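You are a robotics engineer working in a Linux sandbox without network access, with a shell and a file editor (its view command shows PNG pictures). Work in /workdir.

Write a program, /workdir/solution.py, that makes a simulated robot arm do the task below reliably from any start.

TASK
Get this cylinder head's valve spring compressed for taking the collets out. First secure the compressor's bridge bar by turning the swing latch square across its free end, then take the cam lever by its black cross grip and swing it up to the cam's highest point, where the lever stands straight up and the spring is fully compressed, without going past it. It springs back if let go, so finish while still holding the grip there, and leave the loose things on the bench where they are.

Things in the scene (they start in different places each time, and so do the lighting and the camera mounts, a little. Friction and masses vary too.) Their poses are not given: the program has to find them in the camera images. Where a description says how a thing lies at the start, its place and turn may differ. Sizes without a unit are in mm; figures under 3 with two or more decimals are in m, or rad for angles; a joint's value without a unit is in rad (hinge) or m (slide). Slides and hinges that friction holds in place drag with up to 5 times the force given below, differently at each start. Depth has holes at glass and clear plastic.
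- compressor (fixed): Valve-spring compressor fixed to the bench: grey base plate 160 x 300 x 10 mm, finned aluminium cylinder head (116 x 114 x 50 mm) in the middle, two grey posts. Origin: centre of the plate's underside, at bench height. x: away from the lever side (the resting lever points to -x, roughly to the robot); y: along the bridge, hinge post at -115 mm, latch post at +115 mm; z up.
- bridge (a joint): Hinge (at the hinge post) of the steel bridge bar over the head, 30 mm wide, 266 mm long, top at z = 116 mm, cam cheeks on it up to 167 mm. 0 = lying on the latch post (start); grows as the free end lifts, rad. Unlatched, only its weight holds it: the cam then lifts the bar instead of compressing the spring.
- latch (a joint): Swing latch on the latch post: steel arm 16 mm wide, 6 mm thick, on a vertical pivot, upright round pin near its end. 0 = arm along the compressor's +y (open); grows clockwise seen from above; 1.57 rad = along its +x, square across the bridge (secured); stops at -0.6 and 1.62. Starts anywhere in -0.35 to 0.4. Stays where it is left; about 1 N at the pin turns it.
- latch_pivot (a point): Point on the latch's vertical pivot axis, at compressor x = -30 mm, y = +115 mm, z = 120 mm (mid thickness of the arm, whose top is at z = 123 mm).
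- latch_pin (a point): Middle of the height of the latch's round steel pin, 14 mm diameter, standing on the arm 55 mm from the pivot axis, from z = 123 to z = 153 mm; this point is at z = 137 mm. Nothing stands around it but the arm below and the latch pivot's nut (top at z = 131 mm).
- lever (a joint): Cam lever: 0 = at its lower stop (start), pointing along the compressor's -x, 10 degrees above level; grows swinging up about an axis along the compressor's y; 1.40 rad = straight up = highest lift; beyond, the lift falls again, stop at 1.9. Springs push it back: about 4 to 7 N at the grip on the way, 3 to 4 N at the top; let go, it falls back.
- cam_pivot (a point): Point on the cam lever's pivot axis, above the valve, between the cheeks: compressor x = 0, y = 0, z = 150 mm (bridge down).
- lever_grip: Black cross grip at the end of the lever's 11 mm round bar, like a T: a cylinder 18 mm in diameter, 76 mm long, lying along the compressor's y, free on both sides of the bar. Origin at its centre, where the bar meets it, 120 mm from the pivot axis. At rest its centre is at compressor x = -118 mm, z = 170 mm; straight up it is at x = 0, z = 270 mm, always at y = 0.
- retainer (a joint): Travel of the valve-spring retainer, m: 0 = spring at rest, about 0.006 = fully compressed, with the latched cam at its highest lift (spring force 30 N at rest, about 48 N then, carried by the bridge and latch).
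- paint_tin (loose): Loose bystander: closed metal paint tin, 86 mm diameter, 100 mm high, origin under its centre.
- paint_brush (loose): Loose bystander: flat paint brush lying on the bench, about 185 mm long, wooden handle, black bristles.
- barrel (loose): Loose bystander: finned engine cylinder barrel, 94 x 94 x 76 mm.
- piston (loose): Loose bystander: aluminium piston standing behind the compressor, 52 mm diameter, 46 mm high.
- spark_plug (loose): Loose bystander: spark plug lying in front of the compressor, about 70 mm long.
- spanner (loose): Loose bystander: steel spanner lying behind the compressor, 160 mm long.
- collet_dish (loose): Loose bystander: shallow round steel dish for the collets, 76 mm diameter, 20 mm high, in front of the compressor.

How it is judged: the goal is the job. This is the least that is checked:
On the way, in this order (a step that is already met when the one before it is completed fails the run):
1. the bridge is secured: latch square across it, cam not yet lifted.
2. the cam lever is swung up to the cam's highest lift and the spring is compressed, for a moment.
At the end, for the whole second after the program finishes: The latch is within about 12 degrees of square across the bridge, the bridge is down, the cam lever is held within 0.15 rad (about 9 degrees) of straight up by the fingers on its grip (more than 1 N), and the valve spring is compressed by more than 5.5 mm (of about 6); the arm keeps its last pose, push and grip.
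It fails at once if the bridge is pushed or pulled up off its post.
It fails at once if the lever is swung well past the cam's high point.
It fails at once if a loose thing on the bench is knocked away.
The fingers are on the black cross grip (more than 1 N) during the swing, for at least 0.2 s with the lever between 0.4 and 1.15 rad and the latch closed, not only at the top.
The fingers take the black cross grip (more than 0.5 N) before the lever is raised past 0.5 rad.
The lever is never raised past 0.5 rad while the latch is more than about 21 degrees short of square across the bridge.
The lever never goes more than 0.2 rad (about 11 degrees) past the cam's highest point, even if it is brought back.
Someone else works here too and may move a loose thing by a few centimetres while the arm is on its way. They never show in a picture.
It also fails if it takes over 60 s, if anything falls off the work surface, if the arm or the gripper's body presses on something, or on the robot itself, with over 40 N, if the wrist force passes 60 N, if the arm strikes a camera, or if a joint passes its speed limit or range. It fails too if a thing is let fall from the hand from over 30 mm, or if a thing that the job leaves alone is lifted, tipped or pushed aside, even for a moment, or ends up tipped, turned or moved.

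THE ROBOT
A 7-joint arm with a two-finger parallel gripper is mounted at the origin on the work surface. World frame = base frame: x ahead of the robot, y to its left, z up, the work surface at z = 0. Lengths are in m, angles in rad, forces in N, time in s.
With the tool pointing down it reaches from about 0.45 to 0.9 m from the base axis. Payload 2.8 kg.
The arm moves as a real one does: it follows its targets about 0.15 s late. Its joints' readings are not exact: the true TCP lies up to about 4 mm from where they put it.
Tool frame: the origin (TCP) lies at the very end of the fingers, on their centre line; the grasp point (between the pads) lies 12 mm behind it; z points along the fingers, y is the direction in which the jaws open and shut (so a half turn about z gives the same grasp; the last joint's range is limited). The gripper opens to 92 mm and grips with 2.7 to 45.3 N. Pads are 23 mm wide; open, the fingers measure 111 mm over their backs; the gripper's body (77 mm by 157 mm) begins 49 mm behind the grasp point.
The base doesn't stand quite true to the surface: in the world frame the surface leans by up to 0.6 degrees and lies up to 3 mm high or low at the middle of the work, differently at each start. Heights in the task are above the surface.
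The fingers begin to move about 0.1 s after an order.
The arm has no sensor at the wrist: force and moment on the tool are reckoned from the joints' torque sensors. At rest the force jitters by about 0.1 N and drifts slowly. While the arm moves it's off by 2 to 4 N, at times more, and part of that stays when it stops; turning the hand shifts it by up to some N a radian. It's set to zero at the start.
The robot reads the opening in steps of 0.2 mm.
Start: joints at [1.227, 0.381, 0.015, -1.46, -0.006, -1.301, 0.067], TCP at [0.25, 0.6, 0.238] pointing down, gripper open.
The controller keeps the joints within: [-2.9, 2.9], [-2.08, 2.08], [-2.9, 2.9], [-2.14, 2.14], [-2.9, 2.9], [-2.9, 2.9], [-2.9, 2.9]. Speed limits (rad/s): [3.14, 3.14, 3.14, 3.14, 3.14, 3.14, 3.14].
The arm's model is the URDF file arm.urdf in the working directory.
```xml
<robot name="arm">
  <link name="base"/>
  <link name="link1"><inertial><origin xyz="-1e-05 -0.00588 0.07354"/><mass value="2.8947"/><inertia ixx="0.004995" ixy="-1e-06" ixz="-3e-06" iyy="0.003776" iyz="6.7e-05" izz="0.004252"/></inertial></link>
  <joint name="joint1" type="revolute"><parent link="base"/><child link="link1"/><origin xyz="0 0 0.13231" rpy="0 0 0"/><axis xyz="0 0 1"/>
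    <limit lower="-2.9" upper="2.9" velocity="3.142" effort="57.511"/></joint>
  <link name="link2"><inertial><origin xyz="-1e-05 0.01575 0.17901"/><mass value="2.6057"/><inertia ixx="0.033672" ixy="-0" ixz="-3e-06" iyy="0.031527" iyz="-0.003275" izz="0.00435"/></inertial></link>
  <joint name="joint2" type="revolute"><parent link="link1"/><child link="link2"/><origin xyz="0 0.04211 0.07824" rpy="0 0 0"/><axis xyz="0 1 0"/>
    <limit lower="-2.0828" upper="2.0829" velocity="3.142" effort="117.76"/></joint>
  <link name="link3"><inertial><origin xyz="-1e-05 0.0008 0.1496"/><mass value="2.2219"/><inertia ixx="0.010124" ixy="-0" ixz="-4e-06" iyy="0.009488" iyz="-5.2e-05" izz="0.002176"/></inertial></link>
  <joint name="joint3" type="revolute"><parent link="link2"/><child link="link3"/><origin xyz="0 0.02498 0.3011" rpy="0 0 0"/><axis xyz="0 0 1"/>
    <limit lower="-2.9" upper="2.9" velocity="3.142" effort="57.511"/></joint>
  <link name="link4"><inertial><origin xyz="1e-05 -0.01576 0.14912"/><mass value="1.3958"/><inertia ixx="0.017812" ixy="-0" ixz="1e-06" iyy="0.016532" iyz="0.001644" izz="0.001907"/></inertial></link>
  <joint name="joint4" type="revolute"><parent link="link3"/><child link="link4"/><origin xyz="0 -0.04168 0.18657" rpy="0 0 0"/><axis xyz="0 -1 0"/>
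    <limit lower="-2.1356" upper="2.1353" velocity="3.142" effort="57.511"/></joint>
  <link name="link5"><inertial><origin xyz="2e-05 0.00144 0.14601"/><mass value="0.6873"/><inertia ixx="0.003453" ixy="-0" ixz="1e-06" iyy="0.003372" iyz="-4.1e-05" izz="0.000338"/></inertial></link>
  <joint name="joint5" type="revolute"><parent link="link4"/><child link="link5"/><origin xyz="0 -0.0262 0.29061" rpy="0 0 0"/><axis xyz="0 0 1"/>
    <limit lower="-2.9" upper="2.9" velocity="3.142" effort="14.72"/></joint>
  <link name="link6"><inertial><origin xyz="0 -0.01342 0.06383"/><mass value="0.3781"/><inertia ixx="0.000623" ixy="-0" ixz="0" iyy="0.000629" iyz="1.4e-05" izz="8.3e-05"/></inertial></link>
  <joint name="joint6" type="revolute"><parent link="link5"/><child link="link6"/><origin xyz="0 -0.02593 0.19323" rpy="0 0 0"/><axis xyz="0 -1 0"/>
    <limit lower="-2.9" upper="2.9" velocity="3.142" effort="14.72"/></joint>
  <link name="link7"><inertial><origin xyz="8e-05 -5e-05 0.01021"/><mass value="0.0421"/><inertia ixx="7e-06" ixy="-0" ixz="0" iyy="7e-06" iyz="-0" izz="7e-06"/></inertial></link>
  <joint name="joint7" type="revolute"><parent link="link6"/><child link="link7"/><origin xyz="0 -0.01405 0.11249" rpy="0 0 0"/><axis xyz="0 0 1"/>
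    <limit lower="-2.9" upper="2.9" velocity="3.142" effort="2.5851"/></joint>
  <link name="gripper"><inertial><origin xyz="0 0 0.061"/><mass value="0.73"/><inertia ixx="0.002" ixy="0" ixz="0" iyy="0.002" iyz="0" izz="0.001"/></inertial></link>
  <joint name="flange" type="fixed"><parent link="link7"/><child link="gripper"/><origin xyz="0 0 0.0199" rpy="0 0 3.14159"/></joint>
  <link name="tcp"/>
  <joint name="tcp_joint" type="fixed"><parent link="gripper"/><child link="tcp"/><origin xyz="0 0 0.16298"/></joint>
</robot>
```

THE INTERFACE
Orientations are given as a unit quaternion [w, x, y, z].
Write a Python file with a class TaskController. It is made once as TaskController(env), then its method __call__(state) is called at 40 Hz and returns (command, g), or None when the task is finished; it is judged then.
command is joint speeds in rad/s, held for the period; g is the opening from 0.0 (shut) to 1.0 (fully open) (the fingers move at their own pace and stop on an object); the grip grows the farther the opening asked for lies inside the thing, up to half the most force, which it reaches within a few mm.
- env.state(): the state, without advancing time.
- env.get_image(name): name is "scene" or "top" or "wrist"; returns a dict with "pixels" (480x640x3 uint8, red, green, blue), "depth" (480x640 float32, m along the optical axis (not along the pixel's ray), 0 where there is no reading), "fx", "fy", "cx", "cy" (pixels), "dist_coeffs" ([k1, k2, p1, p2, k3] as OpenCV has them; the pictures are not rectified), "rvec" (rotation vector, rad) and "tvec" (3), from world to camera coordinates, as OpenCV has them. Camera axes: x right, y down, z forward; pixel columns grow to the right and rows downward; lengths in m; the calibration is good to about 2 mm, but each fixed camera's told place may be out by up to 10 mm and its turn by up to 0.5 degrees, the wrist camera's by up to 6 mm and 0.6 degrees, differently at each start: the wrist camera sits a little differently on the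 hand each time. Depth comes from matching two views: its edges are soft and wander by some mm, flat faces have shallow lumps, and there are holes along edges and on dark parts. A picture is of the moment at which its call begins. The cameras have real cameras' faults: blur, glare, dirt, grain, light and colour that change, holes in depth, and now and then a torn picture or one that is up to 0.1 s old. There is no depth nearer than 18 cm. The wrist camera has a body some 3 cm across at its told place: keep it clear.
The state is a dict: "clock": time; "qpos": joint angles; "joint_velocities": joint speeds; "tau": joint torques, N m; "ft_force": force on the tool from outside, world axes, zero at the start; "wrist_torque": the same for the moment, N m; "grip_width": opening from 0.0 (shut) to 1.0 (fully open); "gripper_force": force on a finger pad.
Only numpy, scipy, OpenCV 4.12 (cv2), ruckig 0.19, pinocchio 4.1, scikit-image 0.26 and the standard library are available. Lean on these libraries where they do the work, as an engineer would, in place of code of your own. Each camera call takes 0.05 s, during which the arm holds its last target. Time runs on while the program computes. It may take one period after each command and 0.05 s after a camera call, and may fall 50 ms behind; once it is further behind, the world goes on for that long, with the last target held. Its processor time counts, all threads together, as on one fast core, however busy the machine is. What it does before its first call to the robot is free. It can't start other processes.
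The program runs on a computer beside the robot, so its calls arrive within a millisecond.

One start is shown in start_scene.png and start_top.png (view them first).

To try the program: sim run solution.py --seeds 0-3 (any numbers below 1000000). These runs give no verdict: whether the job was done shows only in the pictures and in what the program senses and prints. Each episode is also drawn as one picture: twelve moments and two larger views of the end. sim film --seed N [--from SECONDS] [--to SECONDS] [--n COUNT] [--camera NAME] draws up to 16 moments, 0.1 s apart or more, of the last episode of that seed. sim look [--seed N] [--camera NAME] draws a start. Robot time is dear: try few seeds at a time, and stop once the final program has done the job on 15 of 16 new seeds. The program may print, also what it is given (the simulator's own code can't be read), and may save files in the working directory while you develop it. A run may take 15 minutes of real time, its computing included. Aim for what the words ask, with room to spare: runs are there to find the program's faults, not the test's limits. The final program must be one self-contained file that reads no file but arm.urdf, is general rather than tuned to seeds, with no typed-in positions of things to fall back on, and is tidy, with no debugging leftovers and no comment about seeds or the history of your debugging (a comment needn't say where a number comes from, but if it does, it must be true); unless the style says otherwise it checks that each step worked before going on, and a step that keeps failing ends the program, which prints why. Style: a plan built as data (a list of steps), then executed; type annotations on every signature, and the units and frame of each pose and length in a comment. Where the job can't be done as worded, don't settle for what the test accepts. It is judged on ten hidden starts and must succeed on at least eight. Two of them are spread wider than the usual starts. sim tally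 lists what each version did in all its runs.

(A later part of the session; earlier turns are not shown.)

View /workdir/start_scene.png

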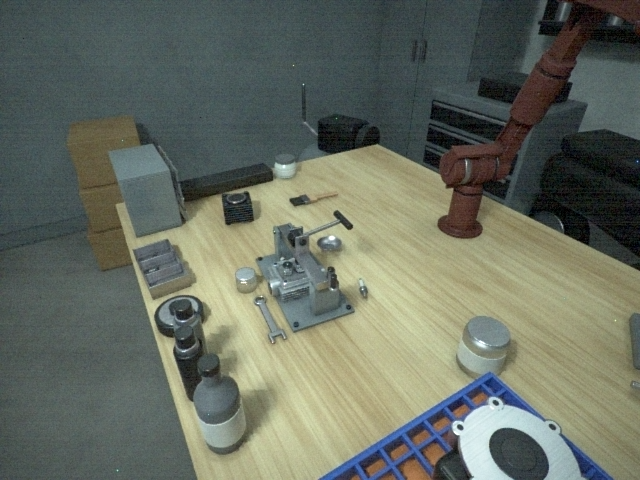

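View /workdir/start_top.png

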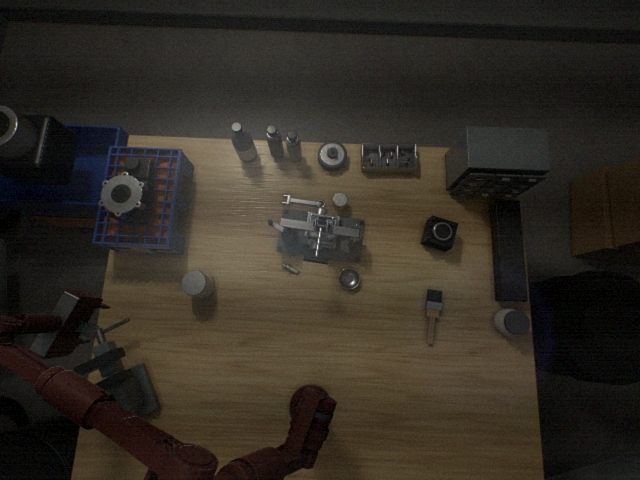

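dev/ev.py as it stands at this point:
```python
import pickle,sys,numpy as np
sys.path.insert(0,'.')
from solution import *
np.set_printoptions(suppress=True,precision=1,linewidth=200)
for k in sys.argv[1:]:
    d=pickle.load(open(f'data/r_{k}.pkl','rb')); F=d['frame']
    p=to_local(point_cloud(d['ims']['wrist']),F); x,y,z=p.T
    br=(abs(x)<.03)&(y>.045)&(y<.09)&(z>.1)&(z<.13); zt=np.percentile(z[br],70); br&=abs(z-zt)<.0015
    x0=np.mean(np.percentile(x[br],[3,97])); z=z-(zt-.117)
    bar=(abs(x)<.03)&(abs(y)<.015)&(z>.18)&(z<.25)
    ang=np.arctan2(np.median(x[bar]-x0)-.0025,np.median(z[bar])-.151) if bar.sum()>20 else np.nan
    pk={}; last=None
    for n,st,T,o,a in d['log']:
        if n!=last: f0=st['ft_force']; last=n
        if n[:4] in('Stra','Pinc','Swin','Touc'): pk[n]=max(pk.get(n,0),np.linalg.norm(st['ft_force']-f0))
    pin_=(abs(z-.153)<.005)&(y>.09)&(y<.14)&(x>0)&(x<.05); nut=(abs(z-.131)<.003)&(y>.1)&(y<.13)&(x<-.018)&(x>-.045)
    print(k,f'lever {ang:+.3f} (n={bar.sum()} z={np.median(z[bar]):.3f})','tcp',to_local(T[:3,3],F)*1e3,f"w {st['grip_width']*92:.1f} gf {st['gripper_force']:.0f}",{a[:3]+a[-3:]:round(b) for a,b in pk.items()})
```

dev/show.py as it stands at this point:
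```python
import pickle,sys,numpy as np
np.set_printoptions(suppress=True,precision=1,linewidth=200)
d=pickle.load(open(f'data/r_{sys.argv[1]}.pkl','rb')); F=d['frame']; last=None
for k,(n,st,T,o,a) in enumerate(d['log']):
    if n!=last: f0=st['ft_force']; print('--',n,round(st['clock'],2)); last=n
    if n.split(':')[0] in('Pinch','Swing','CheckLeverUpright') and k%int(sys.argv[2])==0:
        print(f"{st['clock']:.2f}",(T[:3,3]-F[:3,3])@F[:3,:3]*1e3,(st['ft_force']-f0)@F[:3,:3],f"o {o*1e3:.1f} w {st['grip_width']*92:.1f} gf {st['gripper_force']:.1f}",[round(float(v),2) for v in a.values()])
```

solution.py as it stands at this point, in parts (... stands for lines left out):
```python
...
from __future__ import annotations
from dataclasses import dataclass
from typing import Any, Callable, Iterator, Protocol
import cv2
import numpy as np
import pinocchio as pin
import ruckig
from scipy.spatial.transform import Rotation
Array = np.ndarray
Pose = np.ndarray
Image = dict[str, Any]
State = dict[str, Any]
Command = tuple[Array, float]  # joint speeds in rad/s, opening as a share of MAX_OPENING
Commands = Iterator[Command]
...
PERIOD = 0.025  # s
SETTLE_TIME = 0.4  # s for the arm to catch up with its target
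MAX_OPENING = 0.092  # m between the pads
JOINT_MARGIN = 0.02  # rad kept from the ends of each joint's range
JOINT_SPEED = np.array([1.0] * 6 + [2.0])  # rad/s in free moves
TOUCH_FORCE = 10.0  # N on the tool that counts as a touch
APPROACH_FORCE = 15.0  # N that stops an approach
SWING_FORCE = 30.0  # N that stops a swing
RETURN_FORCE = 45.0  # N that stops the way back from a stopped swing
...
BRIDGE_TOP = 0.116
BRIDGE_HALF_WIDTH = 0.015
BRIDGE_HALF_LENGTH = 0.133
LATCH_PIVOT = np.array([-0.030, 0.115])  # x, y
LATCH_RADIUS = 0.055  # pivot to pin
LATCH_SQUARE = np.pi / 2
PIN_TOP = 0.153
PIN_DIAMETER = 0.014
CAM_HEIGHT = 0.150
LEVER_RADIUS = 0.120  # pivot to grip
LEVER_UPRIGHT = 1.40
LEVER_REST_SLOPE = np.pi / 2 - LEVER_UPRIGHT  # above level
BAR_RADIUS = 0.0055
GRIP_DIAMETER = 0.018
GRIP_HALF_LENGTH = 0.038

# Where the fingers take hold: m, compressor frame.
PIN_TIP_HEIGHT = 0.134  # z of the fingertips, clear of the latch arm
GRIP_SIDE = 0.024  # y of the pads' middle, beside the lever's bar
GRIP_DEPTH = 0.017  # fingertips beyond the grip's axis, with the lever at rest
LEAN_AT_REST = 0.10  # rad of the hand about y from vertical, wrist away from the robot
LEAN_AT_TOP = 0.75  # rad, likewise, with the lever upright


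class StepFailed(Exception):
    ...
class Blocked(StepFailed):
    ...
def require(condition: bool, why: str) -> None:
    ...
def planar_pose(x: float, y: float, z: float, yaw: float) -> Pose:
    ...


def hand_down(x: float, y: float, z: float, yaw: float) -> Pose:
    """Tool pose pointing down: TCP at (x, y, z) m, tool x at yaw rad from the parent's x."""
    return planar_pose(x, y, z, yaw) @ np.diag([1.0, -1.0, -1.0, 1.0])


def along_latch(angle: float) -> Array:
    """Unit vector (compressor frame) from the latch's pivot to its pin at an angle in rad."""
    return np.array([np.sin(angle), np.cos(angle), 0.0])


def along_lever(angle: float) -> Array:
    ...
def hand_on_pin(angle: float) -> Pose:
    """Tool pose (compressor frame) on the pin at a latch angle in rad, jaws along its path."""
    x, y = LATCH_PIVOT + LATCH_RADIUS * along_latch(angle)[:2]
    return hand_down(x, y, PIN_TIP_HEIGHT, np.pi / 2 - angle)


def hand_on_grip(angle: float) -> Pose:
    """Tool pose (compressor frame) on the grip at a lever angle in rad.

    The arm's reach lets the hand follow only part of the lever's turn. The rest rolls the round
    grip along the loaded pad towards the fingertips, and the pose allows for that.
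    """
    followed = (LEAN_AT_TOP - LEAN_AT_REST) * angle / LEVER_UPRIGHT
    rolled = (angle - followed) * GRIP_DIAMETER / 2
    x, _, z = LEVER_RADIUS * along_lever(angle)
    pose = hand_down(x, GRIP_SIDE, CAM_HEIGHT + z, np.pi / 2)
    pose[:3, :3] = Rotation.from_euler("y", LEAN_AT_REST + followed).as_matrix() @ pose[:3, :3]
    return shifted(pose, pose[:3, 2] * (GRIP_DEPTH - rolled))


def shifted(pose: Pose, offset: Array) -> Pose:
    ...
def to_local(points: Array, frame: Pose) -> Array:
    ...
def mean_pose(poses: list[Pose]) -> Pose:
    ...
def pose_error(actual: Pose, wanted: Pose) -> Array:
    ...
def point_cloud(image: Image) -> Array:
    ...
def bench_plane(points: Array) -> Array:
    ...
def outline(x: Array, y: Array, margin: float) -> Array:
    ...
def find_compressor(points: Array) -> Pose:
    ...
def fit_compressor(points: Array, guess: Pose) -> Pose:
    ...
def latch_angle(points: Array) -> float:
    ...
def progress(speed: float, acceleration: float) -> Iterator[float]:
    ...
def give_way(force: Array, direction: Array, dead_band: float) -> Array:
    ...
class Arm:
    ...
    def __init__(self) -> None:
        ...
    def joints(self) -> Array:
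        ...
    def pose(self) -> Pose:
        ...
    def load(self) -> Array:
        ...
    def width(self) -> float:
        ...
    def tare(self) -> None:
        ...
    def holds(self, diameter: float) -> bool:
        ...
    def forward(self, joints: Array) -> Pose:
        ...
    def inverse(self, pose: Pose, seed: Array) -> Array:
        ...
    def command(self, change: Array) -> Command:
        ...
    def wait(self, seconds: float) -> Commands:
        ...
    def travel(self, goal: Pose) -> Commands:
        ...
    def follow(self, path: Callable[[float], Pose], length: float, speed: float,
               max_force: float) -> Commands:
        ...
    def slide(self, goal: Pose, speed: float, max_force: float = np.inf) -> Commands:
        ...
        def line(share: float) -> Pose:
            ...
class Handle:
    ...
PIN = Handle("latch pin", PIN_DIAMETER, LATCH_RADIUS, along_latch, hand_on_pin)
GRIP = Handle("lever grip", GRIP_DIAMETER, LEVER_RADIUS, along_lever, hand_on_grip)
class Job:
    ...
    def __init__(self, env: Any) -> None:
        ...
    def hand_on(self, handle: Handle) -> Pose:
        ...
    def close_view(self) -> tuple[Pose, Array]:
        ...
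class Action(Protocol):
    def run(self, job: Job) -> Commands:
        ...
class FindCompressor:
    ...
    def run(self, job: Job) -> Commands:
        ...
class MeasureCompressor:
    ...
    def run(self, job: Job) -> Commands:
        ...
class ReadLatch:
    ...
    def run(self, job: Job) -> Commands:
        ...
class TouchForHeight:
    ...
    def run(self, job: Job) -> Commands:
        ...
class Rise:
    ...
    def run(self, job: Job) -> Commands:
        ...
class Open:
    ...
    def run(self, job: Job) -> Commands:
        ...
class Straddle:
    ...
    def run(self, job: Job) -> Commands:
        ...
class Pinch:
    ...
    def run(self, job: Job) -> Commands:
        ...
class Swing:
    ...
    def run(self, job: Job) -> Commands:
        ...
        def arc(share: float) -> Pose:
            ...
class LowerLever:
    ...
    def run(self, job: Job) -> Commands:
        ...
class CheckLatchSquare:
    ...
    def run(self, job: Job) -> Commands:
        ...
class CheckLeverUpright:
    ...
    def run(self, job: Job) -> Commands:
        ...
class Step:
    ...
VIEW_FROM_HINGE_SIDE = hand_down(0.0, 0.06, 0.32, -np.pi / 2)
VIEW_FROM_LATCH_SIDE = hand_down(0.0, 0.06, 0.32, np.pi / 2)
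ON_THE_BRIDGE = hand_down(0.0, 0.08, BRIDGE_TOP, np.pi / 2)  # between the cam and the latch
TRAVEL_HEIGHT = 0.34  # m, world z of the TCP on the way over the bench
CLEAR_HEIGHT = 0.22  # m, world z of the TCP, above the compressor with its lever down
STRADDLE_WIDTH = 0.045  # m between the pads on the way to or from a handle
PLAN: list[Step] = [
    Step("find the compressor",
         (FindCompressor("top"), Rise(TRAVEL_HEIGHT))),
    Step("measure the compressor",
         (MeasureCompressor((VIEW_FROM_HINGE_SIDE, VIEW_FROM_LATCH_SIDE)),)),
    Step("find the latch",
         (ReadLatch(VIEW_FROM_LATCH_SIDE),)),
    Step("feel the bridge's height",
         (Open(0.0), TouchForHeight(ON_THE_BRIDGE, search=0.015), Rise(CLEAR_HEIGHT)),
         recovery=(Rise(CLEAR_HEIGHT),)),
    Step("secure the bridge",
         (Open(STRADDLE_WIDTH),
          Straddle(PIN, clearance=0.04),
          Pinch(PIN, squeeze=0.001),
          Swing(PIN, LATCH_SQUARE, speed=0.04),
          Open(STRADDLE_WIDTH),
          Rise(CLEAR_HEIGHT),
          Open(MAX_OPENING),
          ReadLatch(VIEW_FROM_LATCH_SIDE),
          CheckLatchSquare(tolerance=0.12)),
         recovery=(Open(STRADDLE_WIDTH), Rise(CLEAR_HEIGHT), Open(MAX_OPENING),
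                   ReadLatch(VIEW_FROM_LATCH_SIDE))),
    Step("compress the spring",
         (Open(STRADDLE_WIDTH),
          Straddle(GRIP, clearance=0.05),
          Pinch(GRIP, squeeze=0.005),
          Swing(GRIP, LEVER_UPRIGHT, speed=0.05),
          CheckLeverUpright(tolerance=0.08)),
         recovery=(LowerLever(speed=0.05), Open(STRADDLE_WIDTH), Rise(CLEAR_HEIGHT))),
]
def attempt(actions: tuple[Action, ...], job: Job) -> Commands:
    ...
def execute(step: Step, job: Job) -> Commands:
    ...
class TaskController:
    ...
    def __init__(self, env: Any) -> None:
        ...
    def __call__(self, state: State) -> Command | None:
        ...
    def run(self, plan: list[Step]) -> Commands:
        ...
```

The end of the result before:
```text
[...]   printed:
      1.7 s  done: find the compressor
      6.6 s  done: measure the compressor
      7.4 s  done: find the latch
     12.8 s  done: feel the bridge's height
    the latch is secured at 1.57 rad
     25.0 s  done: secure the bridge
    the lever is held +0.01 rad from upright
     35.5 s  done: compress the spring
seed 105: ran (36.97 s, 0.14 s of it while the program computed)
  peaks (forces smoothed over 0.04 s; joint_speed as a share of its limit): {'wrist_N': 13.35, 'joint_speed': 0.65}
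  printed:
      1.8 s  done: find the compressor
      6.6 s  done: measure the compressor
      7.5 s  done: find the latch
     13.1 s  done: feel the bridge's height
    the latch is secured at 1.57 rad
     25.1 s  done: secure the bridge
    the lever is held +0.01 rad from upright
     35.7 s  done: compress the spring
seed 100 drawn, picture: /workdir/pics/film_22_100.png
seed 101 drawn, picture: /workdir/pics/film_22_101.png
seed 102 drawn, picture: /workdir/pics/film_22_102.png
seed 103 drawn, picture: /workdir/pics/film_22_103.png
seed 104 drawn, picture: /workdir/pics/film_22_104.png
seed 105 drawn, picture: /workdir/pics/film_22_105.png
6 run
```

```bash
cd /workdir; python - <<'E'
from solution import *
a=Arm()
for X in (.48,.5,.52,.54):
  for Y in(-.18,-.12,0,.12,.18):
   for yaw in(-.6,-.45,0,.45,.6):
    q=np.array([0,.1,.02,-1.9,0,-1.1,-1.57]); F=planar_pose(X,Y,0,yaw)
    try:
        for i,T in enumerate([VIEW_FROM_HINGE_SIDE,VIEW_FROM_LATCH_SIDE,ON_THE_BRIDGE,hand_on_pin(-.35),hand_on_pin(1.57),hand_on_grip(0)]):
            G=F@T; q[0]=np.arctan2(G[1,3],G[0,3]); q[6]=q[0]-np.arctan2(G[1,0],G[0,0]); q=a.inverse(G,q)
    except StepFailed as e: print(X,Y,yaw,i,e)
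E
cat > dev/mont.py <<'E'
import sys,cv2,glob,numpy as np
T=[]
for s in sys.argv[1:]:
    im=cv2.imread(sorted(glob.glob(f'pics/film_*_{s}.png'))[-1])
    t=np.hstack([cv2.resize(im[450:675,900:1200][20:170,70:220],(330,330),interpolation=cv2.INTER_CUBIC),cv2.resize(im[675:,150:600],(330,330))]); cv2.putText(t,s,(5,25),0,.8,(0,255,255),2); T.append(t)
while len(T)%3: T.append(T[0]*0)
cv2.imwrite('pics/mont.png',np.vstack([np.hstack(T[i:i+3]) for i in range(0,len(T),3)]))
E
python dev/mont.py 100 101 102 103 104 105
```

View /workdir/pics/mont.png

```text
0.48 -0.18 0.45 3 [ 0.364 -0.051  0.134] m is out of reach
0.48 -0.18 0.6 3 [ 0.346 -0.07   0.134] m is out of reach
0.48 -0.12 0.45 3 [0.364 0.009 0.134] m is out of reach
0.48 -0.12 0.6 3 [ 0.346 -0.01   0.134] m is out of reach
0.48 0 0 5 [0.358 0.024 0.154] m is out of reach
0.48 0 0.45 3 [0.364 0.129 0.134] m is out of reach
0.48 0 0.6 3 [0.346 0.11  0.134] m is out of reach
0.48 0.12 0.6 3 [0.346 0.23  0.134] m is out of reach
0.5 -0.18 0.45 3 [ 0.384 -0.051  0.134] m is out of reach
0.5 -0.18 0.6 3 [ 0.366 -0.07   0.134] m is out of reach
0.5 -0.12 0.45 3 [0.384 0.009 0.134] m is out of reach
0.5 -0.12 0.6 3 [ 0.366 -0.01   0.134] m is out of reach
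0.5 0 0.45 3 [0.384 0.129 0.134] m is out of reach
0.5 0 0.6 3 [0.366 0.11  0.134] m is out of reach
0.52 -0.18 0.45 3 [ 0.404 -0.051  0.134] m is out of reach
0.52 -0.18 0.6 3 [ 0.386 -0.07   0.134] m is out of reach
0.52 -0.12 0.45 3 [0.404 0.009 0.134] m is out of reach
0.52 -0.12 0.6 3 [ 0.386 -0.01   0.134] m is out of reach
0.52 0 0.45 3 [0.404 0.129 0.134] m is out of reach
0.52 0 0.6 3 [0.386 0.11  0.134] m is out of reach
0.54 -0.18 0.45 3 [ 0.424 -0.051  0.134] m is out of reach
0.54 -0.18 0.6 3 [ 0.406 -0.07   0.134] m is out of reach
0.54 -0.12 0.45 3 [0.424 0.009 0.134] m is out of reach
0.54 -0.12 0.6 3 [ 0.406 -0.01   0.134] m is out of reach
0.54 0 0.6 3 [0.406 0.11  0.134] m is out of reach
```

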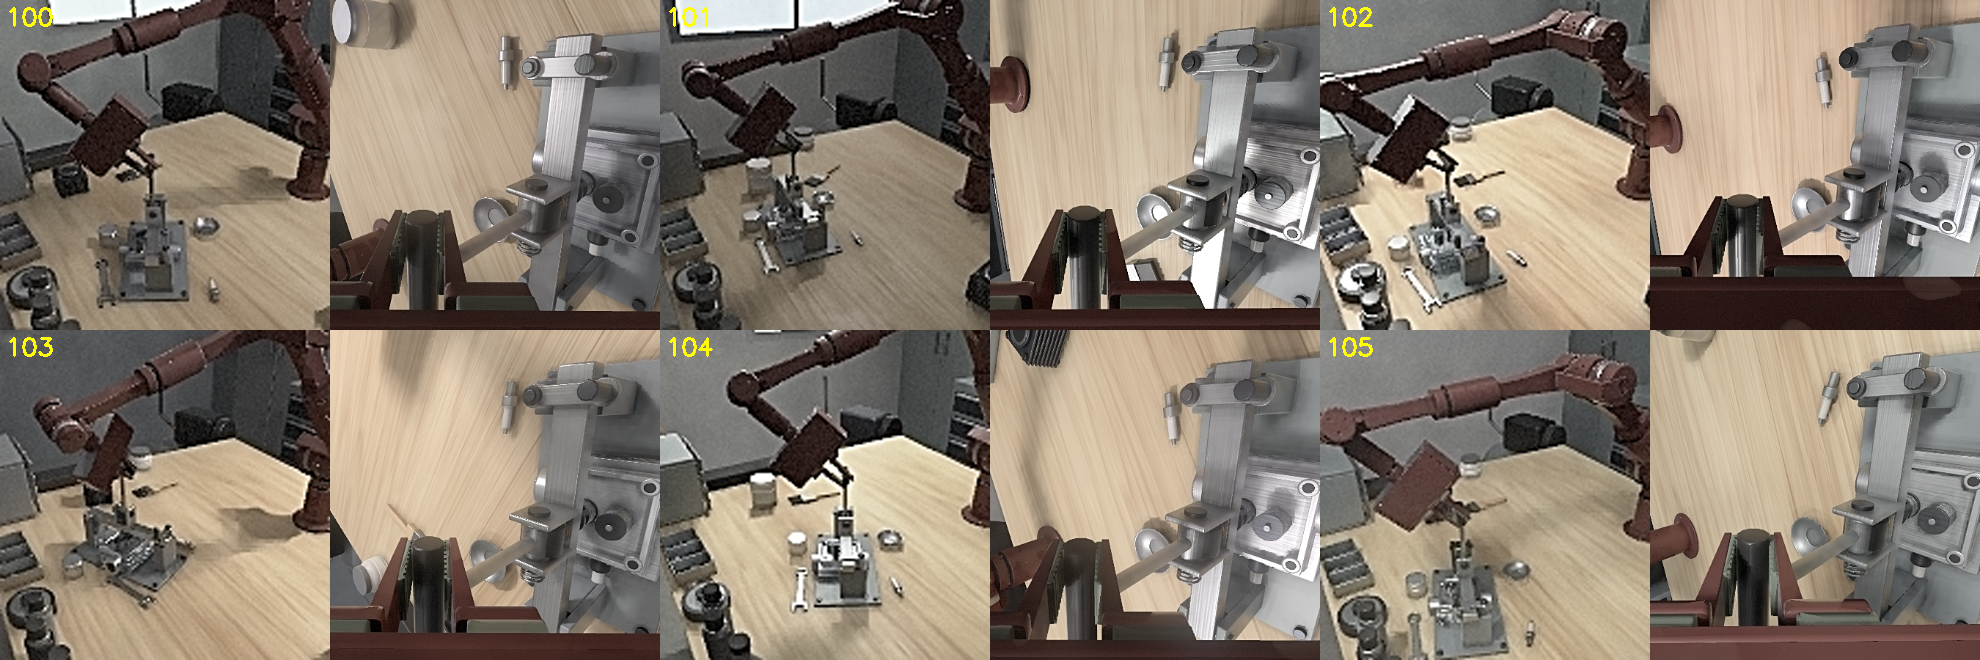

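```bash
cd /workdir; python - <<'E'
s=open('solution.py').read()
def rep(a,b):
    global s
    assert s.count(a)==1,a
    s=s.replace(a,b)
rep('''# Where the fingers take hold: m, compressor frame.
PIN_TIP_HEIGHT = 0.134  # z of the fingertips, clear of the latch arm
''','''# How the fingers take hold: m, compressor frame. Leaning the hand keeps the wrist far enough
# from the robot's base for the elbow's range.
PIN_HOLD_HEIGHT = 0.146  # z at which the pin is held
PIN_DEPTH = 0.012  # fingertips beyond that point
PIN_LEAN = 0.25  # rad of the hand from vertical, wrist towards the latch's pivot, at latch angle 0
''')
rep('''def along_latch(''','''def leaned(pose: Pose, turn: tuple[float, float, float], depth: float) -> Pose:
    """A tool pose turned by a rotation vector (rad, tool axes), then advanced by depth m."""
    change = np.eye(4)
    change[:3, :3] = Rotation.from_rotvec(turn).as_matrix()
    change[:3, 3] = depth * change[:3, 2]
    return pose @ change


def along_latch(''')
rep('''    return hand_down(x, y, PIN_TIP_HEIGHT, np.pi / 2 - angle)
''','''    lean = PIN_LEAN * (1 - angle / LATCH_SQUARE)
    return leaned(hand_down(x, y, PIN_HOLD_HEIGHT, np.pi / 2 - angle), (0.0, lean, 0.0), PIN_DEPTH)
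''')
rep('''    pose[:3, :3] = Rotation.from_euler("y", LEAN_AT_REST + followed).as_matrix() @ pose[:3, :3]
    return shifted(pose, pose[:3, 2] * (GRIP_DEPTH - rolled))
''','''    return leaned(pose, (LEAN_AT_REST + followed, 0.0, 0.0), GRIP_DEPTH - rolled)
''')
import solution as old
open('solution.py','w').write(s)
import importlib; G=old.hand_on_grip(.9); importlib.reload(old); print(abs(G-old.hand_on_grip(.9)).max()); print(old.hand_on_pin(0).round(3))
from solution import *
a=Arm()
for X in (.5,.52,.54,.6,.68):
  for Y in(-.18,-.12,0,.12,.18):
   for yaw in(-.6,-.45,0,.45,.6):
    q=np.array([0,.1,.02,-1.9,0,-1.1,-1.57]); F=planar_pose(X,Y,0,yaw)
    try:
        for i,T in enumerate([VIEW_FROM_HINGE_SIDE,VIEW_FROM_LATCH_SIDE,ON_THE_BRIDGE,*map(hand_on_pin,(-.35,0,.4,.8,1.2,1.57)),hand_on_grip(0)]):
            G=F@T; q[0]=np.arctan2(G[1,3],G[0,3]); q[6]=q[0]-np.arctan2(G[1,0],G[0,0]); q=a.inverse(G,q)
    except StepFailed as e: print(X,Y,yaw,i,e)
E
awk 'length>100{print FNR": "length}' solution.py; cat solution.py dev/tail.py > dev/dbg.py; sim run dev/dbg.py --seeds 103 | tee out.txt;  K=$(grep saved out.txt | awk '{print $2}'); python dev/ev.py $K; python dev/show.py $K 10 | sed -n '/Pinch:latch/,/Rise/p'
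```

```text
1.2511388519696784e-16
[[ 0.     1.     0.    -0.03 ]
 [ 0.969 -0.     0.247  0.173]
 [ 0.247  0.    -0.969  0.134]
 [ 0.     0.     0.     1.   ]]
0.5 -0.18 0.6 5 [ 0.399 -0.046  0.134] m is out of reach
0.5 -0.12 0.6 4 [0.378 0.006 0.134] m is out of reach
0.5 0 0.6 5 [0.399 0.134 0.134] m is out of reach
seed 103: ran (36.63 s, 0.12 s of it while the program computed)
  peaks (forces smoothed over 0.04 s; joint_speed as a share of its limit): {'wrist_N': 12.43, 'joint_speed': 0.65}
  printed:
      1.7 s  done: find the compressor
       frame [ 600.1 -125.1   -2.2] 0.489
      6.7 s  done: measure the compressor
       latch 0.315
      7.6 s  done: find the latch
       frame [ 600.1 -125.1   -1.7] 0.489
     13.0 s  done: feel the bridge's height
       latch 1.521
    the latch is secured at 1.52 rad
     24.8 s  done: secure the bridge
    the lever is held +0.02 rad from upright
     35.2 s  done: compress the spring
    saved 60a7
seed 103 drawn, picture: /workdir/pics/film_23_103.png
1 run
60a7 lever -0.004 (n=1649 z=0.209) tcp [ -5.4  23.1 263.9] w 17.8 gf 23 {'Tought': 10, 'Strpin': 5, 'Pinpin': 1, 'Swipin': 8, 'Strrip': 5, 'Pinrip': 7, 'Swirip': 15}
-- Pinch:latch pin 16.4
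16.48 [-13.  169.1 134.1] [ 0.1  0.  -0. ] o 24.8 w 45.0 gf 0.0 [0.0, 0.31]
16.73 [-13.  169.1 134.1] [-0.2  0.1  0.1] o 21.8 w 24.1 gf 0.0 [0.0, 0.31]
16.98 [-13.  169.1 134.1] [-0.1  0.   0.1] o 18.8 w 20.7 gf 0.0 [0.0, 0.31]
17.23 [-13.  169.1 134.1] [-0.2  0.   0.1] o 15.8 w 17.8 gf 0.0 [0.0, 0.31]
17.48 [-13.3 169.2 134. ] [-0.5  0.2 -0.3] o 13.0 w 14.6 gf 0.2 [0.0, 0.31]
17.73 [-13.6 169.3 134. ] [-0.5  0.5  0. ] o 13.0 w 13.7 gf 22.6 [0.0, 0.31]
17.98 [-13.6 169.3 134. ] [-0.5  0.5 -0. ] o 13.0 w 13.7 gf 22.6 [0.0, 0.31]
-- Swing:latch pin 18.07
18.23 [-13.6 169.3 133.9] [-0.  -0.2  2.2] o 13.0 w 13.7 gf 22.7 [0.0, 0.33]
18.48 [-11.2 168.6 133.8] [-3.   1.4  5.9] o 13.0 w 13.7 gf 22.7 [0.0, 0.46]
18.73 [ -3.3 164.9 133.7] [-3.8  2.4  6. ] o 13.0 w 13.7 gf 22.7 [0.0, 0.64]
18.98 [  4.2 159.8 133.7] [-2.9  2.1  2.6] o 13.0 w 13.7 gf 22.6 [0.0, 0.82]
19.23 [ 11.2 153.2 133.6] [-2.3  2.2  4.9] o 13.0 w 13.7 gf 22.7 [0.0, 1.0]
19.48 [ 17.1 145.4 133.6] [-4.1  2.8  3.4] o 13.0 w 13.7 gf 22.7 [0.0, 1.18]
19.73 [ 21.5 136.6 133.6] [-2.2  3.5  2.4] o 13.0 w 13.7 gf 22.7 [0.0, 1.37]
19.98 [ 24.3 127.5 133.5] [-2.   2.9  3.4] o 13.0 w 13.7 gf 22.7 [0.0, 1.53]
20.23 [ 25.2 121.2 133.5] [-2.9  1.   2.2] o 13.0 w 13.7 gf 22.7 [0.0, 1.57]
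20.48 [ 25.4 118.7 133.5] [-1.2  4.3  1.7] o 13.0 w 13.7 gf 22.7 [0.0, 1.57]
-- Jaws 20.68
-- Rise 20.98
```

```bash
cd /workdir; sim run solution.py --seeds 200-207 > f2.txt; grep -v "done: \(find\|meas\|feel\|secure\)\|printed\|drawn" f2.txt; python dev/mont.py 200 201 202 203 204 205 206 207
```

View /workdir/pics/mont.png

```text
seed 200: ran (49.77 s, 0.17 s of it while the program computed)
  peaks (forces smoothed over 0.04 s; joint_speed as a share of its limit): {'wrist_N': 13.87, 'joint_speed': 0.66}
    secure the bridge: attempt 1 failed: the latch stands at 1.45 rad
    the latch is secured at 1.59 rad
    the lever is held +0.01 rad from upright
     48.5 s  done: compress the spring
seed 201: ran (36.37 s, 0.17 s of it while the program computed)
  peaks (forces smoothed over 0.04 s; joint_speed as a share of its limit): {'wrist_N': 15.02, 'joint_speed': 0.64}
    the latch is secured at 1.52 rad
    the lever is held +0.01 rad from upright
     35.1 s  done: compress the spring
seed 202: ran (36.75 s, 0.07 s of it while the program computed)
  peaks (forces smoothed over 0.04 s; joint_speed as a share of its limit): {'wrist_N': 13.61, 'joint_speed': 0.64}
    the latch is secured at 1.46 rad
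    the lever is held +0.01 rad from upright
     35.5 s  done: compress the spring
seed 203: ran (49.67 s, 0.19 s of it while the program computed)
  peaks (forces smoothed over 0.04 s; joint_speed as a share of its limit): {'wrist_N': 15.1, 'joint_speed': 0.65}
    secure the bridge: attempt 1 failed: the latch stands at 1.40 rad
    the latch is secured at 1.53 rad
    the lever is held +0.01 rad from upright
     48.4 s  done: compress the spring
seed 204: ran (37.43 s, 0.15 s of it while the program computed)
  peaks (forces smoothed over 0.04 s; joint_speed as a share of its limit): {'wrist_N': 12.34, 'joint_speed': 0.65}
    the latch is secured at 1.48 rad
    the lever is held +0.00 rad from upright
     36.1 s  done: compress the spring
seed 205: ran (36.98 s, 0.1 s of it while the program computed)
  peaks (forces smoothed over 0.04 s; joint_speed as a share of its limit): {'wrist_N': 16.67, 'joint_speed': 0.64}
    the latch is secured at 1.55 rad
    the lever is held +0.01 rad from upright
     35.7 s  done: compress the spring
seed 206: ran (36.35 s, 0.15 s of it while the program computed)
  peaks (forces smoothed over 0.04 s; joint_speed as a share of its limit): {'wrist_N': 14.6, 'joint_speed': 0.64}
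    the latch is secured at 1.54 rad
    the lever is held +0.01 rad from upright
     35.0 s  done: compress the spring
seed 207: ran (36.46 s, 0.18 s of it while the program computed)
  peaks (forces smoothed over 0.04 s; joint_speed as a share of its limit): {'wrist_N': 12.77, 'joint_speed': 0.65}
    the latch is secured at 1.53 rad
    the lever is held +0.00 rad from upright
     35.2 s  done: compress the spring
8 run
```

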